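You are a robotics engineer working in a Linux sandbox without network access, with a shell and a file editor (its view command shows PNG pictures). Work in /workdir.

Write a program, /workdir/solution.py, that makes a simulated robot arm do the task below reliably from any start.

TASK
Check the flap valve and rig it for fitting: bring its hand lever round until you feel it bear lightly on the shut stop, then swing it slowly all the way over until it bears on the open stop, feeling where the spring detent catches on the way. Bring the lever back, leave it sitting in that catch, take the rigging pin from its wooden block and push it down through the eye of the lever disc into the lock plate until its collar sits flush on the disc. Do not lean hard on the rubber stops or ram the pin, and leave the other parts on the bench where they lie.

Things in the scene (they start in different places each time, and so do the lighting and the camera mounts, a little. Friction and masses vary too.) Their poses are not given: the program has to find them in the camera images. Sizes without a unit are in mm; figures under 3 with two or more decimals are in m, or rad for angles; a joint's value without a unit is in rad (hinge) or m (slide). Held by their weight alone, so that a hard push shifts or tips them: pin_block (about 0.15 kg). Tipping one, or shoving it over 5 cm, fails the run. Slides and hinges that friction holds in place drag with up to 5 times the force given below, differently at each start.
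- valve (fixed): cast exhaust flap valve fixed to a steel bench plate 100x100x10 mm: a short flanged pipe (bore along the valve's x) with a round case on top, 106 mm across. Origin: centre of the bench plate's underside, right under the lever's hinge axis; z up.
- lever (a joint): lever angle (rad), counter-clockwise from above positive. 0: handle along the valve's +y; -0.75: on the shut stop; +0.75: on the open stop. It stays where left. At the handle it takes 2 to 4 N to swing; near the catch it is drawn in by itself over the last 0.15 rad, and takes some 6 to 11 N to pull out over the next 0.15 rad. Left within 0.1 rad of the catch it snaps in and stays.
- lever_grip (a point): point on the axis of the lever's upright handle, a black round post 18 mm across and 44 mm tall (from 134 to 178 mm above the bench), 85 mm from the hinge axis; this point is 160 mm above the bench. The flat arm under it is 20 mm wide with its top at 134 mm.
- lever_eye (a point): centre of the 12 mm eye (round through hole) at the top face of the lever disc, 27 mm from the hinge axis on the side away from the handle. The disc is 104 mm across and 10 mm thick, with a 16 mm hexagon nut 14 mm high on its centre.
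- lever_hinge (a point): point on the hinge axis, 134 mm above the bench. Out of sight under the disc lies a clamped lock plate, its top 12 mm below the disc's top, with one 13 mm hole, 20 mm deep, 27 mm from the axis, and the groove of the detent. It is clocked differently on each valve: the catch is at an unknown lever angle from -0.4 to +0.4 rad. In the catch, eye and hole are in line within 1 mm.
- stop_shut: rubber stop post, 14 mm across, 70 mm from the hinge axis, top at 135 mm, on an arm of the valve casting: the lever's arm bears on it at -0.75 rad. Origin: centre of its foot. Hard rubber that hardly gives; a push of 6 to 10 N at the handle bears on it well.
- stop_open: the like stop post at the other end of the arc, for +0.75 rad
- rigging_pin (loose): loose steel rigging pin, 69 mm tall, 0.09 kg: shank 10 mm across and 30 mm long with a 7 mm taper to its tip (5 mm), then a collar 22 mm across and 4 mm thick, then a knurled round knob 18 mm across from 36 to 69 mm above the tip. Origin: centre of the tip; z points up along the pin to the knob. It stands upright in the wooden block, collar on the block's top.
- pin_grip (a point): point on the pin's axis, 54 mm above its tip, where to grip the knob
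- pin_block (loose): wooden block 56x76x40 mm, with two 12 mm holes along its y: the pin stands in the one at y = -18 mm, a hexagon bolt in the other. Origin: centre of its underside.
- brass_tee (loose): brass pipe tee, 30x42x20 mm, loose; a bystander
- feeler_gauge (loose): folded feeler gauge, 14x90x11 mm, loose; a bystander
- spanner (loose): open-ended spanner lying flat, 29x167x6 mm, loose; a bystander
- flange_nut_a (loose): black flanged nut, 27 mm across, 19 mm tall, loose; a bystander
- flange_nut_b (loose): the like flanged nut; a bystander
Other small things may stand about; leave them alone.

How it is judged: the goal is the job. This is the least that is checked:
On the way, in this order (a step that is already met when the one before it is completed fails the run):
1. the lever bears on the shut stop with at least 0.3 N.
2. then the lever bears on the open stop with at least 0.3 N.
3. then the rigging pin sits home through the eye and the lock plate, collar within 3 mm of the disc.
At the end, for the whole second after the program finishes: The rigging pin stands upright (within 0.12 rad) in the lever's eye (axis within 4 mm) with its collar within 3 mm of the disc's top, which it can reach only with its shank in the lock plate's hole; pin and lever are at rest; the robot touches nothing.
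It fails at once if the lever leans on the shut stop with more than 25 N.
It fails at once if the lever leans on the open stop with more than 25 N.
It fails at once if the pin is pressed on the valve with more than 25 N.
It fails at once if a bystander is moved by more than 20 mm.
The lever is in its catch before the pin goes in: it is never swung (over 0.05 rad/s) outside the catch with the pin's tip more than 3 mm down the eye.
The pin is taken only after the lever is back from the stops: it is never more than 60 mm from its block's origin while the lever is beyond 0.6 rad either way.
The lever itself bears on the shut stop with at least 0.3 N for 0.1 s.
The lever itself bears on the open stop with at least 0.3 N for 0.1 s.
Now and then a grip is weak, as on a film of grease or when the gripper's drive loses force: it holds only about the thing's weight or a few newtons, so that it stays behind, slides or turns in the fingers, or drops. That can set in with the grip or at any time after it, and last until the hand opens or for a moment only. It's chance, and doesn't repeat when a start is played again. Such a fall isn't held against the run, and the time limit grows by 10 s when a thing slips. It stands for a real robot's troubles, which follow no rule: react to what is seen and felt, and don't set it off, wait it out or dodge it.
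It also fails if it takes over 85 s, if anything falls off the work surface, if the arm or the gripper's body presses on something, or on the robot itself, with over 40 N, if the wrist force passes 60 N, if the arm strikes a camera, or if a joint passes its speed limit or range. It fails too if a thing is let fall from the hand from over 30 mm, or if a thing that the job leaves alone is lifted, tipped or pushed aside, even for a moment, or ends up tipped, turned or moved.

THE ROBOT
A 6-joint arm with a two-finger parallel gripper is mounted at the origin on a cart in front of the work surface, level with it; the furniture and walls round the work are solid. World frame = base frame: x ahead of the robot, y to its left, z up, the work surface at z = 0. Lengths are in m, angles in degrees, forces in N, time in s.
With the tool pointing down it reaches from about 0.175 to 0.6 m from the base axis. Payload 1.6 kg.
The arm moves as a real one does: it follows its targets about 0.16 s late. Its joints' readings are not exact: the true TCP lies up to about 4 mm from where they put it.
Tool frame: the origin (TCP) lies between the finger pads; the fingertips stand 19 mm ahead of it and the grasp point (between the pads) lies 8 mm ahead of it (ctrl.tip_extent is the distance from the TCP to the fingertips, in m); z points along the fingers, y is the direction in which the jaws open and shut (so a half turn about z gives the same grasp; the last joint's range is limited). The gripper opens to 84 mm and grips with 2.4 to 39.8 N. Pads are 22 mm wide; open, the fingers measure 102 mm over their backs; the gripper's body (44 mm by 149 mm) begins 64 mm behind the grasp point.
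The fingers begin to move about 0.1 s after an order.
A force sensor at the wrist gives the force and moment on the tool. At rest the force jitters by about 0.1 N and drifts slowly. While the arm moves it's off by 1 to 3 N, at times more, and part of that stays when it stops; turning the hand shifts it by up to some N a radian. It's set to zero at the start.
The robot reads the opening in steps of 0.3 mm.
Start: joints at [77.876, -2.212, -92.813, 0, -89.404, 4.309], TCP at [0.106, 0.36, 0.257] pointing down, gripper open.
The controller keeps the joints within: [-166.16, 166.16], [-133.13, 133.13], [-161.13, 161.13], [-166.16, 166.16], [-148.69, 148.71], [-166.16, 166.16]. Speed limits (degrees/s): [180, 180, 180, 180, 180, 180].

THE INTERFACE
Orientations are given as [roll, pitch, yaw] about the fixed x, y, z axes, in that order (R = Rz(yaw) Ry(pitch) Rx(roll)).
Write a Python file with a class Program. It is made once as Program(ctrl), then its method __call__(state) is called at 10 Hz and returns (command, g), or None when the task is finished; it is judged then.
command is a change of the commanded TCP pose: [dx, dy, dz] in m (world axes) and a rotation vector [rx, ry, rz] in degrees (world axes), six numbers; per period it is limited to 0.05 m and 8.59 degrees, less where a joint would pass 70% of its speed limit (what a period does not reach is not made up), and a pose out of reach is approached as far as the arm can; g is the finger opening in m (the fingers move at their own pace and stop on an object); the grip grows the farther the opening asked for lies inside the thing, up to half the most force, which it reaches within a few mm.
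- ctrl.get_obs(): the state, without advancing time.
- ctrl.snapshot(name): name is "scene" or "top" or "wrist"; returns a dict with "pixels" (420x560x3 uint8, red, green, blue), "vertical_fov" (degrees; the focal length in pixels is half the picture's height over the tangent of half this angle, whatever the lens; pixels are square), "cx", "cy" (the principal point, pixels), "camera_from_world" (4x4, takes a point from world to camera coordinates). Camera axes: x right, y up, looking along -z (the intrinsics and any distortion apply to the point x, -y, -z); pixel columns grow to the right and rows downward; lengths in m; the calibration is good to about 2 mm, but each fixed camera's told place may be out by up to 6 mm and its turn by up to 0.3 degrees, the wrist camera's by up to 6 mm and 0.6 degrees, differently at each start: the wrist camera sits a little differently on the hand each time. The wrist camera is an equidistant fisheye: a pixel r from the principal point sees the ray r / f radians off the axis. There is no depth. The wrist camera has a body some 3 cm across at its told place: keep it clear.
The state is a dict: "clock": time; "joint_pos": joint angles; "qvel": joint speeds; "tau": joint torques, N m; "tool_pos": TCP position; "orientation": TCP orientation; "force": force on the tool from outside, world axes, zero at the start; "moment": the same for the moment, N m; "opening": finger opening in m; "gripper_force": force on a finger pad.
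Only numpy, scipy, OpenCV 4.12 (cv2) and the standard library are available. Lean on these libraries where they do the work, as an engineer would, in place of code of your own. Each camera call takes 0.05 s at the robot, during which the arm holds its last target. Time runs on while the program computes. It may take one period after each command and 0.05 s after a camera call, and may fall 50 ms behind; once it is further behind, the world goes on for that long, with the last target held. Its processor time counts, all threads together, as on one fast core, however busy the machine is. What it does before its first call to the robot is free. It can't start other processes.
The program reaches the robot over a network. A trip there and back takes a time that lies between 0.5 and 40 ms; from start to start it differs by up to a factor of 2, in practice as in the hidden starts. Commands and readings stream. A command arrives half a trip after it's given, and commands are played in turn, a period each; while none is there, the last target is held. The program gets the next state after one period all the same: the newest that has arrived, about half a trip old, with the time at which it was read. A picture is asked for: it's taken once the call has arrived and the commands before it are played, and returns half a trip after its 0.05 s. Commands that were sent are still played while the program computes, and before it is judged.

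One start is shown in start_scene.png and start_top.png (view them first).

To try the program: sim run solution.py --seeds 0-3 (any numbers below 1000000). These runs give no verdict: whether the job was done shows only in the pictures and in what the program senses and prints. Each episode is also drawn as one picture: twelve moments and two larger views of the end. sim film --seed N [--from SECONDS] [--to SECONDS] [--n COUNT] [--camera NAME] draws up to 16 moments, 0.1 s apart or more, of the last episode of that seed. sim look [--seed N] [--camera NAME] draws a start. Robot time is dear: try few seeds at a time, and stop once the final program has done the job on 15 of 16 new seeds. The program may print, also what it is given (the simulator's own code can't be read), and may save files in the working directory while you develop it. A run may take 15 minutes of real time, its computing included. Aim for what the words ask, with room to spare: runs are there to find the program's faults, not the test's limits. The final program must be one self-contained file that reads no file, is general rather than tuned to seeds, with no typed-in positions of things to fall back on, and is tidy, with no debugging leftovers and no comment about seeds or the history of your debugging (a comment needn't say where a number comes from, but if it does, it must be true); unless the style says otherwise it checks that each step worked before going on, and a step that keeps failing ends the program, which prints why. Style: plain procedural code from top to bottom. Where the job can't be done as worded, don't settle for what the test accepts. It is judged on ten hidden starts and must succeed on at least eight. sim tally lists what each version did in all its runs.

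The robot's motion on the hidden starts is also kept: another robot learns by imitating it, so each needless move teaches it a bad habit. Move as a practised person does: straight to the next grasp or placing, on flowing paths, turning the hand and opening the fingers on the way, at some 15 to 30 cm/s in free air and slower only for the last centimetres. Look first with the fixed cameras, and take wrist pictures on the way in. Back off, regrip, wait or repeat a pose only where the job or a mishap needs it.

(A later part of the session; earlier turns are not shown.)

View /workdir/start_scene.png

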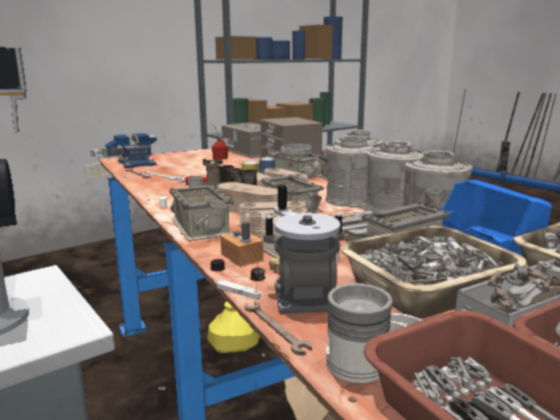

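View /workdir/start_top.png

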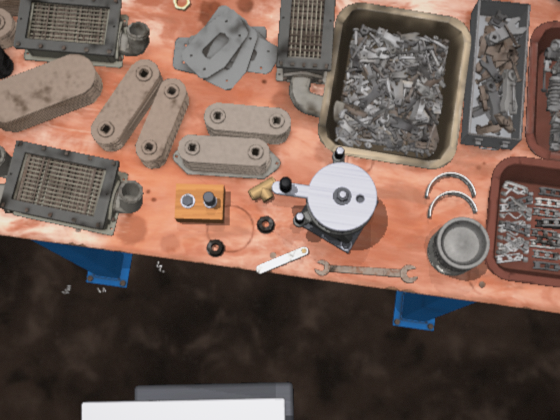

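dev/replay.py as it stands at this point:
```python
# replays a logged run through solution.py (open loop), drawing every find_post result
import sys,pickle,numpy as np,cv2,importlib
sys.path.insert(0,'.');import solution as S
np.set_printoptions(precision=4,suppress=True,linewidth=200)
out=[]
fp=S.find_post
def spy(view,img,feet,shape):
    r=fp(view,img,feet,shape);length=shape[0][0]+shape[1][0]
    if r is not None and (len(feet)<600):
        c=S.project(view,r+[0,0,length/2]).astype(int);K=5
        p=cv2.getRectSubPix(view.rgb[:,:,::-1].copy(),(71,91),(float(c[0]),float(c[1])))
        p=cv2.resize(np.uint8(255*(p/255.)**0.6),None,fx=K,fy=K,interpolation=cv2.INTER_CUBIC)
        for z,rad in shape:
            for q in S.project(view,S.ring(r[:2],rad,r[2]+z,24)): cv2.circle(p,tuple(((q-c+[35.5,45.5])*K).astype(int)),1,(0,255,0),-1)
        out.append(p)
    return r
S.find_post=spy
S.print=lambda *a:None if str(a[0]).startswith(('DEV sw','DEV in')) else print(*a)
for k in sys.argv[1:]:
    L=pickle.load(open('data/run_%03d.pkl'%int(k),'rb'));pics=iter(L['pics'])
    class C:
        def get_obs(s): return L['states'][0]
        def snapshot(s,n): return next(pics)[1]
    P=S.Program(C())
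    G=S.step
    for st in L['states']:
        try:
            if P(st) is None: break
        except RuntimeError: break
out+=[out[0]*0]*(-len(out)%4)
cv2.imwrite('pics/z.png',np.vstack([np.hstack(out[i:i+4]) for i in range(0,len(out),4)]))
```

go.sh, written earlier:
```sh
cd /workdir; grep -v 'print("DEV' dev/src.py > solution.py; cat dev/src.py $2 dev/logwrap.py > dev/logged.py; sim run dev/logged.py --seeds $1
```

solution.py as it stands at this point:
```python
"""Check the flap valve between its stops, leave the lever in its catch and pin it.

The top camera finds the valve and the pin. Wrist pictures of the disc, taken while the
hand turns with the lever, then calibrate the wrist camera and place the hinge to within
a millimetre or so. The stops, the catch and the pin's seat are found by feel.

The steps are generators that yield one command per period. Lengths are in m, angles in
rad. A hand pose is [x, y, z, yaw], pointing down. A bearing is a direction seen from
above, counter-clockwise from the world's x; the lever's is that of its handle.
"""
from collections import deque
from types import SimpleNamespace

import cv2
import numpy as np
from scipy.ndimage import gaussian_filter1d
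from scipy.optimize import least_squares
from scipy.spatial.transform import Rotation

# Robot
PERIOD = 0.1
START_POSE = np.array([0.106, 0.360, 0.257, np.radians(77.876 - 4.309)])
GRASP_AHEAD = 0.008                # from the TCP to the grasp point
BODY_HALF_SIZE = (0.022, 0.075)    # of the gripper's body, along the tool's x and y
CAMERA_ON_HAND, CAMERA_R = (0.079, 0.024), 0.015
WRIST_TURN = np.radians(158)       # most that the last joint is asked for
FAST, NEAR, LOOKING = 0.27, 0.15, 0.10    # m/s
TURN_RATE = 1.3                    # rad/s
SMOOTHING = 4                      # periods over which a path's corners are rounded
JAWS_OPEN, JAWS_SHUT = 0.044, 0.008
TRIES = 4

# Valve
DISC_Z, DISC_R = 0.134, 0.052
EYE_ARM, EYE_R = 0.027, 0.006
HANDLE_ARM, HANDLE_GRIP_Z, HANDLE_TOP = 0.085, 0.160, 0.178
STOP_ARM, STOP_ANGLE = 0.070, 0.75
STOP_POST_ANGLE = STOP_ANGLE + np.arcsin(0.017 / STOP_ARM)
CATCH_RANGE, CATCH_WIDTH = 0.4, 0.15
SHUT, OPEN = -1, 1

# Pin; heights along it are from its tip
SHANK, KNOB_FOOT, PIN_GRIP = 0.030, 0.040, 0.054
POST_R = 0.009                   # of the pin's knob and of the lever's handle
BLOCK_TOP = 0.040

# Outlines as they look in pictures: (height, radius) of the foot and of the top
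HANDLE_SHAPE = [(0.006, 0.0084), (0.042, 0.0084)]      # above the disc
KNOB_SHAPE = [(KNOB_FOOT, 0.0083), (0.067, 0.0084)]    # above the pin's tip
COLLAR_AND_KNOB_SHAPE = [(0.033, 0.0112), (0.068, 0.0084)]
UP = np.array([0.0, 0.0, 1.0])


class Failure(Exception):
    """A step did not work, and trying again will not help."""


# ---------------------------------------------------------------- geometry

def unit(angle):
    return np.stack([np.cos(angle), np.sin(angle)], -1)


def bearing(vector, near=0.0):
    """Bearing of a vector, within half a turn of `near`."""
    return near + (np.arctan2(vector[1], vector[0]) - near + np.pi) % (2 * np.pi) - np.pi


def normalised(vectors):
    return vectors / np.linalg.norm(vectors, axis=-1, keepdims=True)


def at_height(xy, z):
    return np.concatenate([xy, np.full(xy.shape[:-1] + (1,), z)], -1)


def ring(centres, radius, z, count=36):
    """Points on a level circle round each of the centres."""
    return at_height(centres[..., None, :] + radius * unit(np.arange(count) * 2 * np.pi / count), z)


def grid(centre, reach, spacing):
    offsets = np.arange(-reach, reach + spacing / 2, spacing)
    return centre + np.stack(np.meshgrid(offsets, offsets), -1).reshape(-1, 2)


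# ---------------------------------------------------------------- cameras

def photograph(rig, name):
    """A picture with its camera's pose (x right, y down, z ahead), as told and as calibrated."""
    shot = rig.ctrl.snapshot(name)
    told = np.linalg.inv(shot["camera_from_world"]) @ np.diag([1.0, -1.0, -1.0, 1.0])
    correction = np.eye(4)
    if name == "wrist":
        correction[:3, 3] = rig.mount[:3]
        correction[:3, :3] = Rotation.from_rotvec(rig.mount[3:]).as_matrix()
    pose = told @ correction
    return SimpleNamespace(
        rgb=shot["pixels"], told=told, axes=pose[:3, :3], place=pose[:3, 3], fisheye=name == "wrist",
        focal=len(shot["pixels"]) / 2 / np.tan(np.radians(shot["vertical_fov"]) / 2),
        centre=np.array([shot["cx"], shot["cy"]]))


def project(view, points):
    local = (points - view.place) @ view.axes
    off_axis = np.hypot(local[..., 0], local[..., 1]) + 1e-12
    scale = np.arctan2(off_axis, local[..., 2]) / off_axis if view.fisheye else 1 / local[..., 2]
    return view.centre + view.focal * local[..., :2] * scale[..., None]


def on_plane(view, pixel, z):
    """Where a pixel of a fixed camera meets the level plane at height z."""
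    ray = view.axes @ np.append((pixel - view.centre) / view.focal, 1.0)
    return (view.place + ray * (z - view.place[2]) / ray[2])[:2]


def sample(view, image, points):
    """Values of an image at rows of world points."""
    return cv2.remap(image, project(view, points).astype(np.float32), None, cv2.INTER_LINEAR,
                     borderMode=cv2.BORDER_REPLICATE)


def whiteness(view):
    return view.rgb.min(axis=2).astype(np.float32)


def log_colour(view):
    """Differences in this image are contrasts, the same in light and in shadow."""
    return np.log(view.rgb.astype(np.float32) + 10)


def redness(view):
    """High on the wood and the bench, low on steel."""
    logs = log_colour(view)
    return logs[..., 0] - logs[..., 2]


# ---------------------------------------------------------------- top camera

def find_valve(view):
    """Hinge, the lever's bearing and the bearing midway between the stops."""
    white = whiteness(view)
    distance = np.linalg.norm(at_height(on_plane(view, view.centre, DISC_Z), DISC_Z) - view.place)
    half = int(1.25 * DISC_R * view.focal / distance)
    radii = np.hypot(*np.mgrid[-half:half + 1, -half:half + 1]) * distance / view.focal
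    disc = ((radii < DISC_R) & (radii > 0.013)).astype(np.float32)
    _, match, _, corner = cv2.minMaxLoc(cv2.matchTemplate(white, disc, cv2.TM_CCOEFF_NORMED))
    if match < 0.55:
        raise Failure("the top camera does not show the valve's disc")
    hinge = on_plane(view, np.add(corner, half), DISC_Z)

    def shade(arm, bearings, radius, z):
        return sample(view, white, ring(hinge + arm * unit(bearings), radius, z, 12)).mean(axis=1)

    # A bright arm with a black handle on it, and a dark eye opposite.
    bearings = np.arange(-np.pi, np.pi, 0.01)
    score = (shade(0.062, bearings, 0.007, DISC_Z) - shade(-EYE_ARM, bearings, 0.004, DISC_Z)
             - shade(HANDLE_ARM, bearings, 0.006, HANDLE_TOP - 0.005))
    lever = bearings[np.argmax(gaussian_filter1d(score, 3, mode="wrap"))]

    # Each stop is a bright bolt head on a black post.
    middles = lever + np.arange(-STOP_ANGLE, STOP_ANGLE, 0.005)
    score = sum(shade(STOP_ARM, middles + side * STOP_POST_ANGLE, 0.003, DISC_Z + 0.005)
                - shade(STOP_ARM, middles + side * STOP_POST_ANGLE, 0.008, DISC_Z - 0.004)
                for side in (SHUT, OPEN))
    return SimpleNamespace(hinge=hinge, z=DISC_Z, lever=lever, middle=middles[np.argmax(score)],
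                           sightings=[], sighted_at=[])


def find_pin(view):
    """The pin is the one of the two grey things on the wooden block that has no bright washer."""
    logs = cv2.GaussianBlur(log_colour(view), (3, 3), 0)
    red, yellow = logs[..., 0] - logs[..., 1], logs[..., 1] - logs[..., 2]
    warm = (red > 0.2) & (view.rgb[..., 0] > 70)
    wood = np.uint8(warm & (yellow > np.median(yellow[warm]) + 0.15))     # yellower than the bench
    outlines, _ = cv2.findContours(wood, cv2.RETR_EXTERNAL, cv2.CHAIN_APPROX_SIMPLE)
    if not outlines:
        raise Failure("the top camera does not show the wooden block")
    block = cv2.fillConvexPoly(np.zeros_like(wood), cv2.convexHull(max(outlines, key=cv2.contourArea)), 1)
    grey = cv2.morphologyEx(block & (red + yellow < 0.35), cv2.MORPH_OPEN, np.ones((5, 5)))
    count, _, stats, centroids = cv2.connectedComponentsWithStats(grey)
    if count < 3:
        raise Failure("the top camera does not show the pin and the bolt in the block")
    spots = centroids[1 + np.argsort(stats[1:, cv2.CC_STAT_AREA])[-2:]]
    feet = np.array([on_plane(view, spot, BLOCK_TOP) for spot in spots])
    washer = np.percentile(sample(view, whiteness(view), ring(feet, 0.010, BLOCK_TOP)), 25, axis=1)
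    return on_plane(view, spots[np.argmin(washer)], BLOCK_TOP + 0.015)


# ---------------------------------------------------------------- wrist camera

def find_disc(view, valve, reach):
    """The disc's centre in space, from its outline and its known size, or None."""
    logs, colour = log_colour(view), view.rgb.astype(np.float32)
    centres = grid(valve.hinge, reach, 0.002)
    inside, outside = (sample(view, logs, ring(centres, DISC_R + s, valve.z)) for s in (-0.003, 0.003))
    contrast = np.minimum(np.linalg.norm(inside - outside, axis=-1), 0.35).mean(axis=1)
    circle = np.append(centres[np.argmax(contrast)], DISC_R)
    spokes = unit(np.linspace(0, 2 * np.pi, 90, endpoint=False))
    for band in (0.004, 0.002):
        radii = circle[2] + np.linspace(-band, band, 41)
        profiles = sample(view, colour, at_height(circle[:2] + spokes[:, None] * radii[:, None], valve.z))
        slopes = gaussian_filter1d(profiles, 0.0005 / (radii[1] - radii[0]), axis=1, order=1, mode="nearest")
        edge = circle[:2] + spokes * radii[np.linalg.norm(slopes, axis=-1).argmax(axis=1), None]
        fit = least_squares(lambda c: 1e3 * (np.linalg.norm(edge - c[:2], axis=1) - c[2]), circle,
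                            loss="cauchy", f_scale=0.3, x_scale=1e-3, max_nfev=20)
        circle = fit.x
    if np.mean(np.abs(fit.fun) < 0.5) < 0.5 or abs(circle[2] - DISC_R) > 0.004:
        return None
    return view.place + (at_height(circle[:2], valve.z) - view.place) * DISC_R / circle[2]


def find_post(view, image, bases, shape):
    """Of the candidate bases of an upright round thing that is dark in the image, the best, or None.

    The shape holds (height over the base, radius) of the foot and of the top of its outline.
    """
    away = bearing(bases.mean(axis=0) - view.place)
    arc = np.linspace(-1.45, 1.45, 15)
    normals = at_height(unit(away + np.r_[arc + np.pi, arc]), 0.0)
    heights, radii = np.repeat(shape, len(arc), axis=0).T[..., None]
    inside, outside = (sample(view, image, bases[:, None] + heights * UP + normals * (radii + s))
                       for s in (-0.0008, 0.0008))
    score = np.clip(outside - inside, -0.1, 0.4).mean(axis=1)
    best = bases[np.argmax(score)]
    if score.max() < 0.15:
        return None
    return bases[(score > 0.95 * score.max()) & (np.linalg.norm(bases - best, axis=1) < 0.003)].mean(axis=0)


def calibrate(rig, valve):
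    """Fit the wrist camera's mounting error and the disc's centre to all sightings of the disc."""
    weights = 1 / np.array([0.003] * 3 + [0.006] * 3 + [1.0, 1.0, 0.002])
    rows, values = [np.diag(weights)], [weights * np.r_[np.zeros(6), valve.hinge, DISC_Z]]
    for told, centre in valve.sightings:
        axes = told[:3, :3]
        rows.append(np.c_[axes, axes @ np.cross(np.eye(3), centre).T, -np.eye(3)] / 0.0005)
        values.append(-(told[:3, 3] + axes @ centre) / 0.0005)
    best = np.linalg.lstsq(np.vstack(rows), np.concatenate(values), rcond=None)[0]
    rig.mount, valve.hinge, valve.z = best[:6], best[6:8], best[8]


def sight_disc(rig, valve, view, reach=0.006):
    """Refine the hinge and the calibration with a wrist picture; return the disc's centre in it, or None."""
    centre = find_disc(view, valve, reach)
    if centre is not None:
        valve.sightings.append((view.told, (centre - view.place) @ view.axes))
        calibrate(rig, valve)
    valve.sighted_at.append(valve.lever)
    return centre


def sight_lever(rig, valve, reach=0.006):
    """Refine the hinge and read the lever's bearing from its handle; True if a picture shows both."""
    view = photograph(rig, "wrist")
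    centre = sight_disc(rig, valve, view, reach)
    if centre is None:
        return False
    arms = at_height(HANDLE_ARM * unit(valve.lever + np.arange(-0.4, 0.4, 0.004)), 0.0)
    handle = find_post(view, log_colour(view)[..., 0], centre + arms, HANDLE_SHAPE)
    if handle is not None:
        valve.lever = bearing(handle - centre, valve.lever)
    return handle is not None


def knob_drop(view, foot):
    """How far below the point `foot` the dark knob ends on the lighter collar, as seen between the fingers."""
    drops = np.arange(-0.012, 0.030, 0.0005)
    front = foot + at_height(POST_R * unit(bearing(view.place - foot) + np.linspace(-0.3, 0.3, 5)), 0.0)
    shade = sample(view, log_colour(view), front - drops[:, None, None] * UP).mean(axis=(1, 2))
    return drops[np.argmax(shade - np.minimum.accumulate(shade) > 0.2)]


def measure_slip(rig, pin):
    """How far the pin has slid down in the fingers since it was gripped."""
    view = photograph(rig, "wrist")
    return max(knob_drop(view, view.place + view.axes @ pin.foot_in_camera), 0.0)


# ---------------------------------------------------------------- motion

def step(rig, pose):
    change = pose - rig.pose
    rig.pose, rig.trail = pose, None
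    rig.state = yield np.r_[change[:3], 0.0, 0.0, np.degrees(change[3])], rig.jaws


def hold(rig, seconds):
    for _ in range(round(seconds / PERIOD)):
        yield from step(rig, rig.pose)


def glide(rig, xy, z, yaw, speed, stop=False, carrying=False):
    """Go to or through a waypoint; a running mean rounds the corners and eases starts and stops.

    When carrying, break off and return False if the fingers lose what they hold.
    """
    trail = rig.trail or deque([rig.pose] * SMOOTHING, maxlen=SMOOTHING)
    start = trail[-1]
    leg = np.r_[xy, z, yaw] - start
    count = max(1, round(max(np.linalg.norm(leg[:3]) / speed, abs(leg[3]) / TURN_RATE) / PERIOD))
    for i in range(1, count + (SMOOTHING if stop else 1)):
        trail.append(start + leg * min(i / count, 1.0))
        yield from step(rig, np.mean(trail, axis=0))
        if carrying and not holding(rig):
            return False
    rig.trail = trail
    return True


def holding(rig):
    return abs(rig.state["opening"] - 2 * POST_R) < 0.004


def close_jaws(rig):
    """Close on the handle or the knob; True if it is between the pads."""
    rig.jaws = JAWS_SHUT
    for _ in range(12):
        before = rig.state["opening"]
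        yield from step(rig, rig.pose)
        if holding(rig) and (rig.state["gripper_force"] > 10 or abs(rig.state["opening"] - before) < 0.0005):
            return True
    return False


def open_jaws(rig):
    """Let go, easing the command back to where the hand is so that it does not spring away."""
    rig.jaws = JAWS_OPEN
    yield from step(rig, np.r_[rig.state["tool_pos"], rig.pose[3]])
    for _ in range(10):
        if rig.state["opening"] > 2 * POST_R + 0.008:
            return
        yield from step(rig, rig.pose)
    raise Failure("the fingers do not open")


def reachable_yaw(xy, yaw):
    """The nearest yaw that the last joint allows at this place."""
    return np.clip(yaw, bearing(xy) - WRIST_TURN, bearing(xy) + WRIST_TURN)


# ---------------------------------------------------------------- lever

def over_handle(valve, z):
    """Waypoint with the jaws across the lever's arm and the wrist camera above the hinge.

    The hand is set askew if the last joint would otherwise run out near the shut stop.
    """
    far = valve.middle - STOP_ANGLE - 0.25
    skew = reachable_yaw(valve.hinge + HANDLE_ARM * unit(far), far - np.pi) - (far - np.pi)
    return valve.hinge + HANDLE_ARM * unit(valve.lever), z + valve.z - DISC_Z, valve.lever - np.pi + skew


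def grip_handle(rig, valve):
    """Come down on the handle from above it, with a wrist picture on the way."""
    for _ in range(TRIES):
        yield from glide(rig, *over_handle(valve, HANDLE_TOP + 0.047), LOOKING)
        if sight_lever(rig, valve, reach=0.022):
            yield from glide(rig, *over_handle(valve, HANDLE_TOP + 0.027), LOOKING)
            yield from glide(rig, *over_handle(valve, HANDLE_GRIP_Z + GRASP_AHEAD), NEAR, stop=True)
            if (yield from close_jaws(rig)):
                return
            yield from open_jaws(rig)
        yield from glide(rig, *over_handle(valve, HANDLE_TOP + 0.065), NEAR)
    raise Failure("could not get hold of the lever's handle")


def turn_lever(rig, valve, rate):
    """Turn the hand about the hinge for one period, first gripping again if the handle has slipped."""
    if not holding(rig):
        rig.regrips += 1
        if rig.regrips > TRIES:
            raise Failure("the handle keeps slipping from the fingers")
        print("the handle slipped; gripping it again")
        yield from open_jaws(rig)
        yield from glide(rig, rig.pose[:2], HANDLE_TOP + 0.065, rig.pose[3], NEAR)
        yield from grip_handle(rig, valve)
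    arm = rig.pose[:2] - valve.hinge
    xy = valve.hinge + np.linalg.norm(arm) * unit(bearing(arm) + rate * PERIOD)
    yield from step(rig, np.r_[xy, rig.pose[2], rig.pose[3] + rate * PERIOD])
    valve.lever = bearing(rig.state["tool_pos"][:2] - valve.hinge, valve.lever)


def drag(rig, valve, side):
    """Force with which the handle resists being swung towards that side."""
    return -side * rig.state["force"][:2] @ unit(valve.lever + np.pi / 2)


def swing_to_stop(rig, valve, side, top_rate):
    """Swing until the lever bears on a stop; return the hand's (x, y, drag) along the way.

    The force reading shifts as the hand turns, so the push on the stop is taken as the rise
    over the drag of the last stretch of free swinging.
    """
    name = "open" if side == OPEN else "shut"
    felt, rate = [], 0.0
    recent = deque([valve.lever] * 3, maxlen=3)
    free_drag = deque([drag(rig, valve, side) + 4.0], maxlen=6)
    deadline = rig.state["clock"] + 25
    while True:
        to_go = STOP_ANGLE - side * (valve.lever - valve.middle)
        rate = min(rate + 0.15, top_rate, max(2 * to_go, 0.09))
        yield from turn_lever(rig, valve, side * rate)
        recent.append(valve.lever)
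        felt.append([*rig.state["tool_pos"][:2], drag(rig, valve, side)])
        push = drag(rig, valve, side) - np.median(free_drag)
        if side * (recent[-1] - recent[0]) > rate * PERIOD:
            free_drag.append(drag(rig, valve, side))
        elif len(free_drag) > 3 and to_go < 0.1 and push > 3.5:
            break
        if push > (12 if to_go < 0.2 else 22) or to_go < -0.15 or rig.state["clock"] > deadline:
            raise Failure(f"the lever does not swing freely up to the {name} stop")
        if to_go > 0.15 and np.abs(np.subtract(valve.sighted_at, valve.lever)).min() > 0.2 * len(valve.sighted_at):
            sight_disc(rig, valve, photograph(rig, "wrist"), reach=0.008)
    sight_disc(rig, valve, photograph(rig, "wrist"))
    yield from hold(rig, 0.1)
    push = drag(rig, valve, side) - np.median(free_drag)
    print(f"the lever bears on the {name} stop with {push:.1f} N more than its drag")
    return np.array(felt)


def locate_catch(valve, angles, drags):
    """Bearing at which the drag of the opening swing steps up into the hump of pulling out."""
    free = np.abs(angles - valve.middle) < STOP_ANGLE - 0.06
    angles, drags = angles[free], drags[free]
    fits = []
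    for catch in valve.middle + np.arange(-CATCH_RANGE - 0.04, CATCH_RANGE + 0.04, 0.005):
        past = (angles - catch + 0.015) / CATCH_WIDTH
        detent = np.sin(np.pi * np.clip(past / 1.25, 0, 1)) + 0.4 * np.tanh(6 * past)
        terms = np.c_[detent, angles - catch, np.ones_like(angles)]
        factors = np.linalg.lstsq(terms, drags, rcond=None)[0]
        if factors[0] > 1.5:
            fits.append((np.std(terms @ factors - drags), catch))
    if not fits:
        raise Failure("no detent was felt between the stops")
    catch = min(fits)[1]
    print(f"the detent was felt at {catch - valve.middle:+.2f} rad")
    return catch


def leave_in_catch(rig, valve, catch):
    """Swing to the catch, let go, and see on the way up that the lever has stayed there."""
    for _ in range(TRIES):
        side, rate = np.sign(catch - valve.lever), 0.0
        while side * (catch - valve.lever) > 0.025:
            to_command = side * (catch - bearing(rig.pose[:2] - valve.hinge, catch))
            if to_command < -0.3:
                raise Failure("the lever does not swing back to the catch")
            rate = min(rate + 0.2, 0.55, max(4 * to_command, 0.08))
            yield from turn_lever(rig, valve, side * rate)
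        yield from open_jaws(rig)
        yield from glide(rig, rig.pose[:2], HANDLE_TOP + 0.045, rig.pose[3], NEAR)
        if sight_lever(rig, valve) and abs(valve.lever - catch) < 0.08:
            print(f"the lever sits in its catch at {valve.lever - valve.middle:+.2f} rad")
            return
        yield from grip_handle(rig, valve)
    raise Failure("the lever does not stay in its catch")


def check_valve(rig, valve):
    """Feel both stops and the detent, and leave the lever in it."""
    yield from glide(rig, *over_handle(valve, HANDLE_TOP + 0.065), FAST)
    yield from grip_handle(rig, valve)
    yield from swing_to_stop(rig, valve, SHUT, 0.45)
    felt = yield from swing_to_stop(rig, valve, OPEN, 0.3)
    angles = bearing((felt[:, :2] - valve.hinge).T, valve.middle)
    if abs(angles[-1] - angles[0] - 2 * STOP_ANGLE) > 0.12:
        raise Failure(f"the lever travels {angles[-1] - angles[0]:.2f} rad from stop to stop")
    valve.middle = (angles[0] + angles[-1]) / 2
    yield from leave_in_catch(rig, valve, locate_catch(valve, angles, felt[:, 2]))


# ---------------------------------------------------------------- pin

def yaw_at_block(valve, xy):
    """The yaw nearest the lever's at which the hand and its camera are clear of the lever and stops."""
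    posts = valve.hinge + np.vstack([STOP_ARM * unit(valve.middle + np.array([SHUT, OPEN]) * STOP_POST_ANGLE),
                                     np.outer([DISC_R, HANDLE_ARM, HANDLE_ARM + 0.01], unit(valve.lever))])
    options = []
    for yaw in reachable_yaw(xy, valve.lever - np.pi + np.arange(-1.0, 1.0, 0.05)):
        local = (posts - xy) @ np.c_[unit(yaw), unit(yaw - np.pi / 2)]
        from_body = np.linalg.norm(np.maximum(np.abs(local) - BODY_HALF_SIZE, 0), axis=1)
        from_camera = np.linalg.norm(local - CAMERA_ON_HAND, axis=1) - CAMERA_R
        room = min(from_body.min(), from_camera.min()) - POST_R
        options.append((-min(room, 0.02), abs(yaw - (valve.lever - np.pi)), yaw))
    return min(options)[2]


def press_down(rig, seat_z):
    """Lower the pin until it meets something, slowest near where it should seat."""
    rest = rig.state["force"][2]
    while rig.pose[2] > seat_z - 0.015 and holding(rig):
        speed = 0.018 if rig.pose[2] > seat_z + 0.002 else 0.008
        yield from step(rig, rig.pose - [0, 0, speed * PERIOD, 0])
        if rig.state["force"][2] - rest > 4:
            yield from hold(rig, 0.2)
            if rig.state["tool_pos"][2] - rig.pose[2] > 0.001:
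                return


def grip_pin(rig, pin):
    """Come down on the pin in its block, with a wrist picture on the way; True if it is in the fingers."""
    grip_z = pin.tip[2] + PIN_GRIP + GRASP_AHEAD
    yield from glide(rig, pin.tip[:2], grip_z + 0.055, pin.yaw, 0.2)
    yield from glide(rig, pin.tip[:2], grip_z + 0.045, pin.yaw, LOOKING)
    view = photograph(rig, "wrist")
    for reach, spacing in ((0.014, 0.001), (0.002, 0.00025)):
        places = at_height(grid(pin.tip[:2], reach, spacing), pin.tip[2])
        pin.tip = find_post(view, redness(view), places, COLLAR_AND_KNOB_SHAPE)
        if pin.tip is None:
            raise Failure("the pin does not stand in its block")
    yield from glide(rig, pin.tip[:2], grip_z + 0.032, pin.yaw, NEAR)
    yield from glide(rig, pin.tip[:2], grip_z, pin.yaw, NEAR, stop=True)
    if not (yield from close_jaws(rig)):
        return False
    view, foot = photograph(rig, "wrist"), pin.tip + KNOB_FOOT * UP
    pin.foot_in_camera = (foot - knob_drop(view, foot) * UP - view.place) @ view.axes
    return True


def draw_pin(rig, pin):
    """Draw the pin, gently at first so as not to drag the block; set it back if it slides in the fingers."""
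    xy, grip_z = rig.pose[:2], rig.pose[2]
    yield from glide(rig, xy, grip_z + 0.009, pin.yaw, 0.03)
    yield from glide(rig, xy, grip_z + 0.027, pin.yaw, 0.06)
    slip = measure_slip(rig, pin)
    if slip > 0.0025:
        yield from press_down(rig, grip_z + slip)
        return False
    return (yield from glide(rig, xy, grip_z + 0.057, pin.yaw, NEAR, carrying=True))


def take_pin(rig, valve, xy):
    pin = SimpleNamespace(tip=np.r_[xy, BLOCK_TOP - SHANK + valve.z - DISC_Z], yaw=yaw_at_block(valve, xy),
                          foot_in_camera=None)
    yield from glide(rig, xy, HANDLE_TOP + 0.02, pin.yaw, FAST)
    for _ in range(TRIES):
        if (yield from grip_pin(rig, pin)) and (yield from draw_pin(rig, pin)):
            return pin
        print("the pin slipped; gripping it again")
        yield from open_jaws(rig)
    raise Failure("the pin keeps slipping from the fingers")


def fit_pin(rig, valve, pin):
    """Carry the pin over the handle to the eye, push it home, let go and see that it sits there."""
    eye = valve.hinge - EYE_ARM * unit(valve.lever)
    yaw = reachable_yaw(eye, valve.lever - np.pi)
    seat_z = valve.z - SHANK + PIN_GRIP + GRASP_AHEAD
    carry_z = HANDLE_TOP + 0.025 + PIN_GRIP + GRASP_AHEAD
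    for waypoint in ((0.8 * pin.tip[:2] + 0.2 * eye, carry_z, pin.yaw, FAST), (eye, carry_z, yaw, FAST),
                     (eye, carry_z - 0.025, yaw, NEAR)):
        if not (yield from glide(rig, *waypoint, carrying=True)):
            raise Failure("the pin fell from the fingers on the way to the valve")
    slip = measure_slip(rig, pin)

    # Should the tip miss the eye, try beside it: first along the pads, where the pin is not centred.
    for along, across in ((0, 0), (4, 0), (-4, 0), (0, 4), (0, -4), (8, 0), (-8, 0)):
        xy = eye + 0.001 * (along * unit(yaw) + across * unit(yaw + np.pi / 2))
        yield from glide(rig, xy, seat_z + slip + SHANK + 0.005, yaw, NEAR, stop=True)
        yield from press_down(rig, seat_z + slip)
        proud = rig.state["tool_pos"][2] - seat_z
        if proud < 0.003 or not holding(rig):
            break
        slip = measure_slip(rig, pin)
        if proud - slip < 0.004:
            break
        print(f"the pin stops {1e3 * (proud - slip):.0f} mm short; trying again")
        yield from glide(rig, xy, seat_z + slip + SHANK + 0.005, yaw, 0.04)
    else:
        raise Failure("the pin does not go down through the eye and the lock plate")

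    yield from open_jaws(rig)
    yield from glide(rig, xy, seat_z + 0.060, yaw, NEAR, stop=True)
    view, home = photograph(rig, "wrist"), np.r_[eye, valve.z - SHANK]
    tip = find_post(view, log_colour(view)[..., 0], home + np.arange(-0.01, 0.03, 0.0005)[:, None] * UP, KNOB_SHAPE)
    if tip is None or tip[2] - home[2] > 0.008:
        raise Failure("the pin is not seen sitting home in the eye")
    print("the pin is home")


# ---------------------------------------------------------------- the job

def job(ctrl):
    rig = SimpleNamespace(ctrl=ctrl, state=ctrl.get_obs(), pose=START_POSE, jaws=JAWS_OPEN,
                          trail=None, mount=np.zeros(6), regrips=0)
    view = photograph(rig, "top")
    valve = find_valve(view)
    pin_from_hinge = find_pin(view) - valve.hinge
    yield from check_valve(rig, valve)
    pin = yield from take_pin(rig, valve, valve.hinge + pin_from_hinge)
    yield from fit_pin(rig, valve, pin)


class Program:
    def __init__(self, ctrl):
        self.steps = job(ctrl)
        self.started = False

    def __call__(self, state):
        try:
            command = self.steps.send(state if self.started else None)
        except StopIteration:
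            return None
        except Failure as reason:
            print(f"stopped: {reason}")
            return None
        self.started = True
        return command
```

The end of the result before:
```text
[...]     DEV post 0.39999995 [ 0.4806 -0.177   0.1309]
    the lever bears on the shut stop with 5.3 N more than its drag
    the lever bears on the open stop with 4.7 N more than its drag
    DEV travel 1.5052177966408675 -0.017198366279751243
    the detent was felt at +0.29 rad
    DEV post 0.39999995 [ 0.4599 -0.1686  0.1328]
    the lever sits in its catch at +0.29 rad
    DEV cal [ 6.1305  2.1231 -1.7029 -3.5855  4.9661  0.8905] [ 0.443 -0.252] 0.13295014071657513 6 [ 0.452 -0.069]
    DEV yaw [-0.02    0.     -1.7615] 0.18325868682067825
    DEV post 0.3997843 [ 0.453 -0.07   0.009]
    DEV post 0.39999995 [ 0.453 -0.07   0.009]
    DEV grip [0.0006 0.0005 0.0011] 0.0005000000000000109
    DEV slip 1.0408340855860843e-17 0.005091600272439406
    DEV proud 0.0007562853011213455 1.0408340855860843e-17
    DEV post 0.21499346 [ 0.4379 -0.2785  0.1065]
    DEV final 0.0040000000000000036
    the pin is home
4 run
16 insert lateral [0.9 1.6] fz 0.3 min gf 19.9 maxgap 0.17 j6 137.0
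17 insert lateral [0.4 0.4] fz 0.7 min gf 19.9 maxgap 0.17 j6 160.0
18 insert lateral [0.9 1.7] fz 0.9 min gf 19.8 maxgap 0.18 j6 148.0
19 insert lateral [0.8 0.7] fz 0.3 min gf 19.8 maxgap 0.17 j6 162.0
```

```bash
cd /workdir; sed -i 's/np.median(yellow\[warm\]) + 0.15/np.median(yellow[warm]) + 0.13/; s/grip_z + 0.027, pin.yaw, 0.06/grip_z + 0.033, pin.yaw, 0.06/; s/grip_z + 0.057, pin.yaw, NEAR/grip_z + 0.063, pin.yaw, NEAR/' dev/src.py
cat > dev/fault1.py <<'E'

# fault injection: handle lost mid-swing, pin stays behind once, pin let go in the eye
_P0=Program
class Program:
    def __init__(s,c): s.p=_P0(c);s.a=0;s.b=0;s.up=False
    def __call__(s,st):
        r=s.p(st)
        if r is None: return r
        c,g=r;z=st['tool_pos'][2]
        if s.a<2 and st['clock']>10.5:
            s.a=2 if g>0.02 else 1
            if s.a==1: g=0.026
        if z<0.1 and g<0.02 and s.b<2: s.b=1;g=0.0186
        elif s.b==1 and g>0.02: s.b=2
        if s.b==2 and z>0.24: s.up=True
        if s.up and z<0.183 and g<0.02: g=0.0186
        return c,g
E
cat > dev/fault2.py <<'E'

# fault injection: pin slides down in the fingers after the lift check
_P0=Program
class Program:
    def __init__(s,c): s.p=_P0(c);s.n=0;s.z=None
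    def __call__(s,st):
        r=s.p(st)
        if r is None: return r
        c,g=r;z=st['tool_pos'][2]
        if z<0.1 and g<0.02 and c[2]>0.0005:
            s.n+=1
            if s.n in (1,2,3,4,5,6): g=0.0184
        return c,g
_ms=measure_slip;_k=[0]
def measure_slip(rig,pin):
    v=_ms(rig,pin);_k[0]+=1;print('true slip',v)
    return 0.0 if _k[0]==1 else v
E
python3 dev/replay.py 17 19 >/dev/null 2>&1; cp pics/z.png pics/z2.png
bash dev/go.sh 20 dev/fault1.py | grep -vE "printed|DEV post"; bash dev/go.sh 21 dev/fault2.py | grep -vE "printed|DEV post"
```

View /workdir/pics/z2.png

```text
seed 20: ran (35.63 s)
  peaks (forces smoothed over 0.04 s; joint_speed as a share of its limit): {'wrist_N': 10.06, 'joint_speed': 0.33}
    log 20
    the lever bears on the shut stop with 6.6 N more than its drag
    the handle slipped; gripping it again
    the lever bears on the open stop with 6.5 N more than its drag
    DEV travel 1.5030829920584616 -0.006220231988966374
    the detent was felt at -0.07 rad
    the lever sits in its catch at -0.06 rad
    DEV cal [-0.4459 -0.1231 -1.1465  1.783   1.1314  0.4724] [ 0.44   -0.2781] 0.13354154578241081 6 [ 0.4331 -0.0287]
    DEV yaw [-0.02    0.     -2.3218] 0.2495652679700641
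    DEV grip [ 0.0002 -0.      0.0006] 0.0005000000000000109
    DEV slip 0.01150000000000002 0.013191646802906937
    the pin slipped; gripping it again
    DEV grip [ 0.0003 -0.0004  0.0009] 0.0005000000000000109
    DEV slip 1.0408340855860843e-17 0.012469108121787906
    DEV proud -0.012186935487858014 0.0005000000000000109
    DEV final 0.0027500000000000163
    the pin is home
seed 20 drawn, picture: /workdir/pics/film_30_20.png
1 run
seed 21: ran (43.18 s)
  peaks (forces smoothed over 0.04 s; joint_speed as a share of its limit): {'wrist_N': 17.43, 'joint_speed': 0.3}
    log 21
    the lever bears on the shut stop with 5.0 N more than its drag
    the lever bears on the open stop with 6.3 N more than its drag
    DEV travel 1.5024421962707195 -0.011040926612636448
    the detent was felt at +0.11 rad
    the lever sits in its catch at +0.12 rad
    DEV cal [-0.5992  1.5396 -1.1404 -1.577  -1.8025 -1.9211] [ 0.4454 -0.2665] 0.13329132649185985 6 [ 0.4464 -0.0711]
    DEV yaw [-0.02    0.     -2.3582] 0.19537200945379196
    DEV grip [0.0004 0.0001 0.001 ] -0.00049999999999999
    true slip 0.0
    DEV slip 0.0 0.012604261477304451
    true slip 0.0
    DEV proud 0.014459238427157906 0.0
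    true slip 0.0
    the pin stops 14 mm short; trying again
    DEV proud 0.014659329148337813 0.0
    true slip 0.0
    the pin stops 15 mm short; trying again
    DEV proud 0.014586479078286307 0.0
    true slip 0.0
    the pin stops 15 mm short; trying again
    DEV proud 0.015446110586234102 0.0
    true slip 0.0
    the pin stops 15 mm short; trying again
    DEV proud 0.014689063969689525 0.0
    true slip 0.0
    the pin stops 15 mm short; trying again
    DEV proud 0.015869006877442193 0.0
    true slip 0.002000000000000012
    the pin stops 14 mm short; trying again
    DEV proud 0.015925425203581645 0.002000000000000012
    true slip 0.0
    the pin stops 16 mm short; trying again
    stopped: the pin does not go down through the eye and the lock plate
seed 21 drawn, picture: /workdir/pics/film_31_21.png
1 run
```

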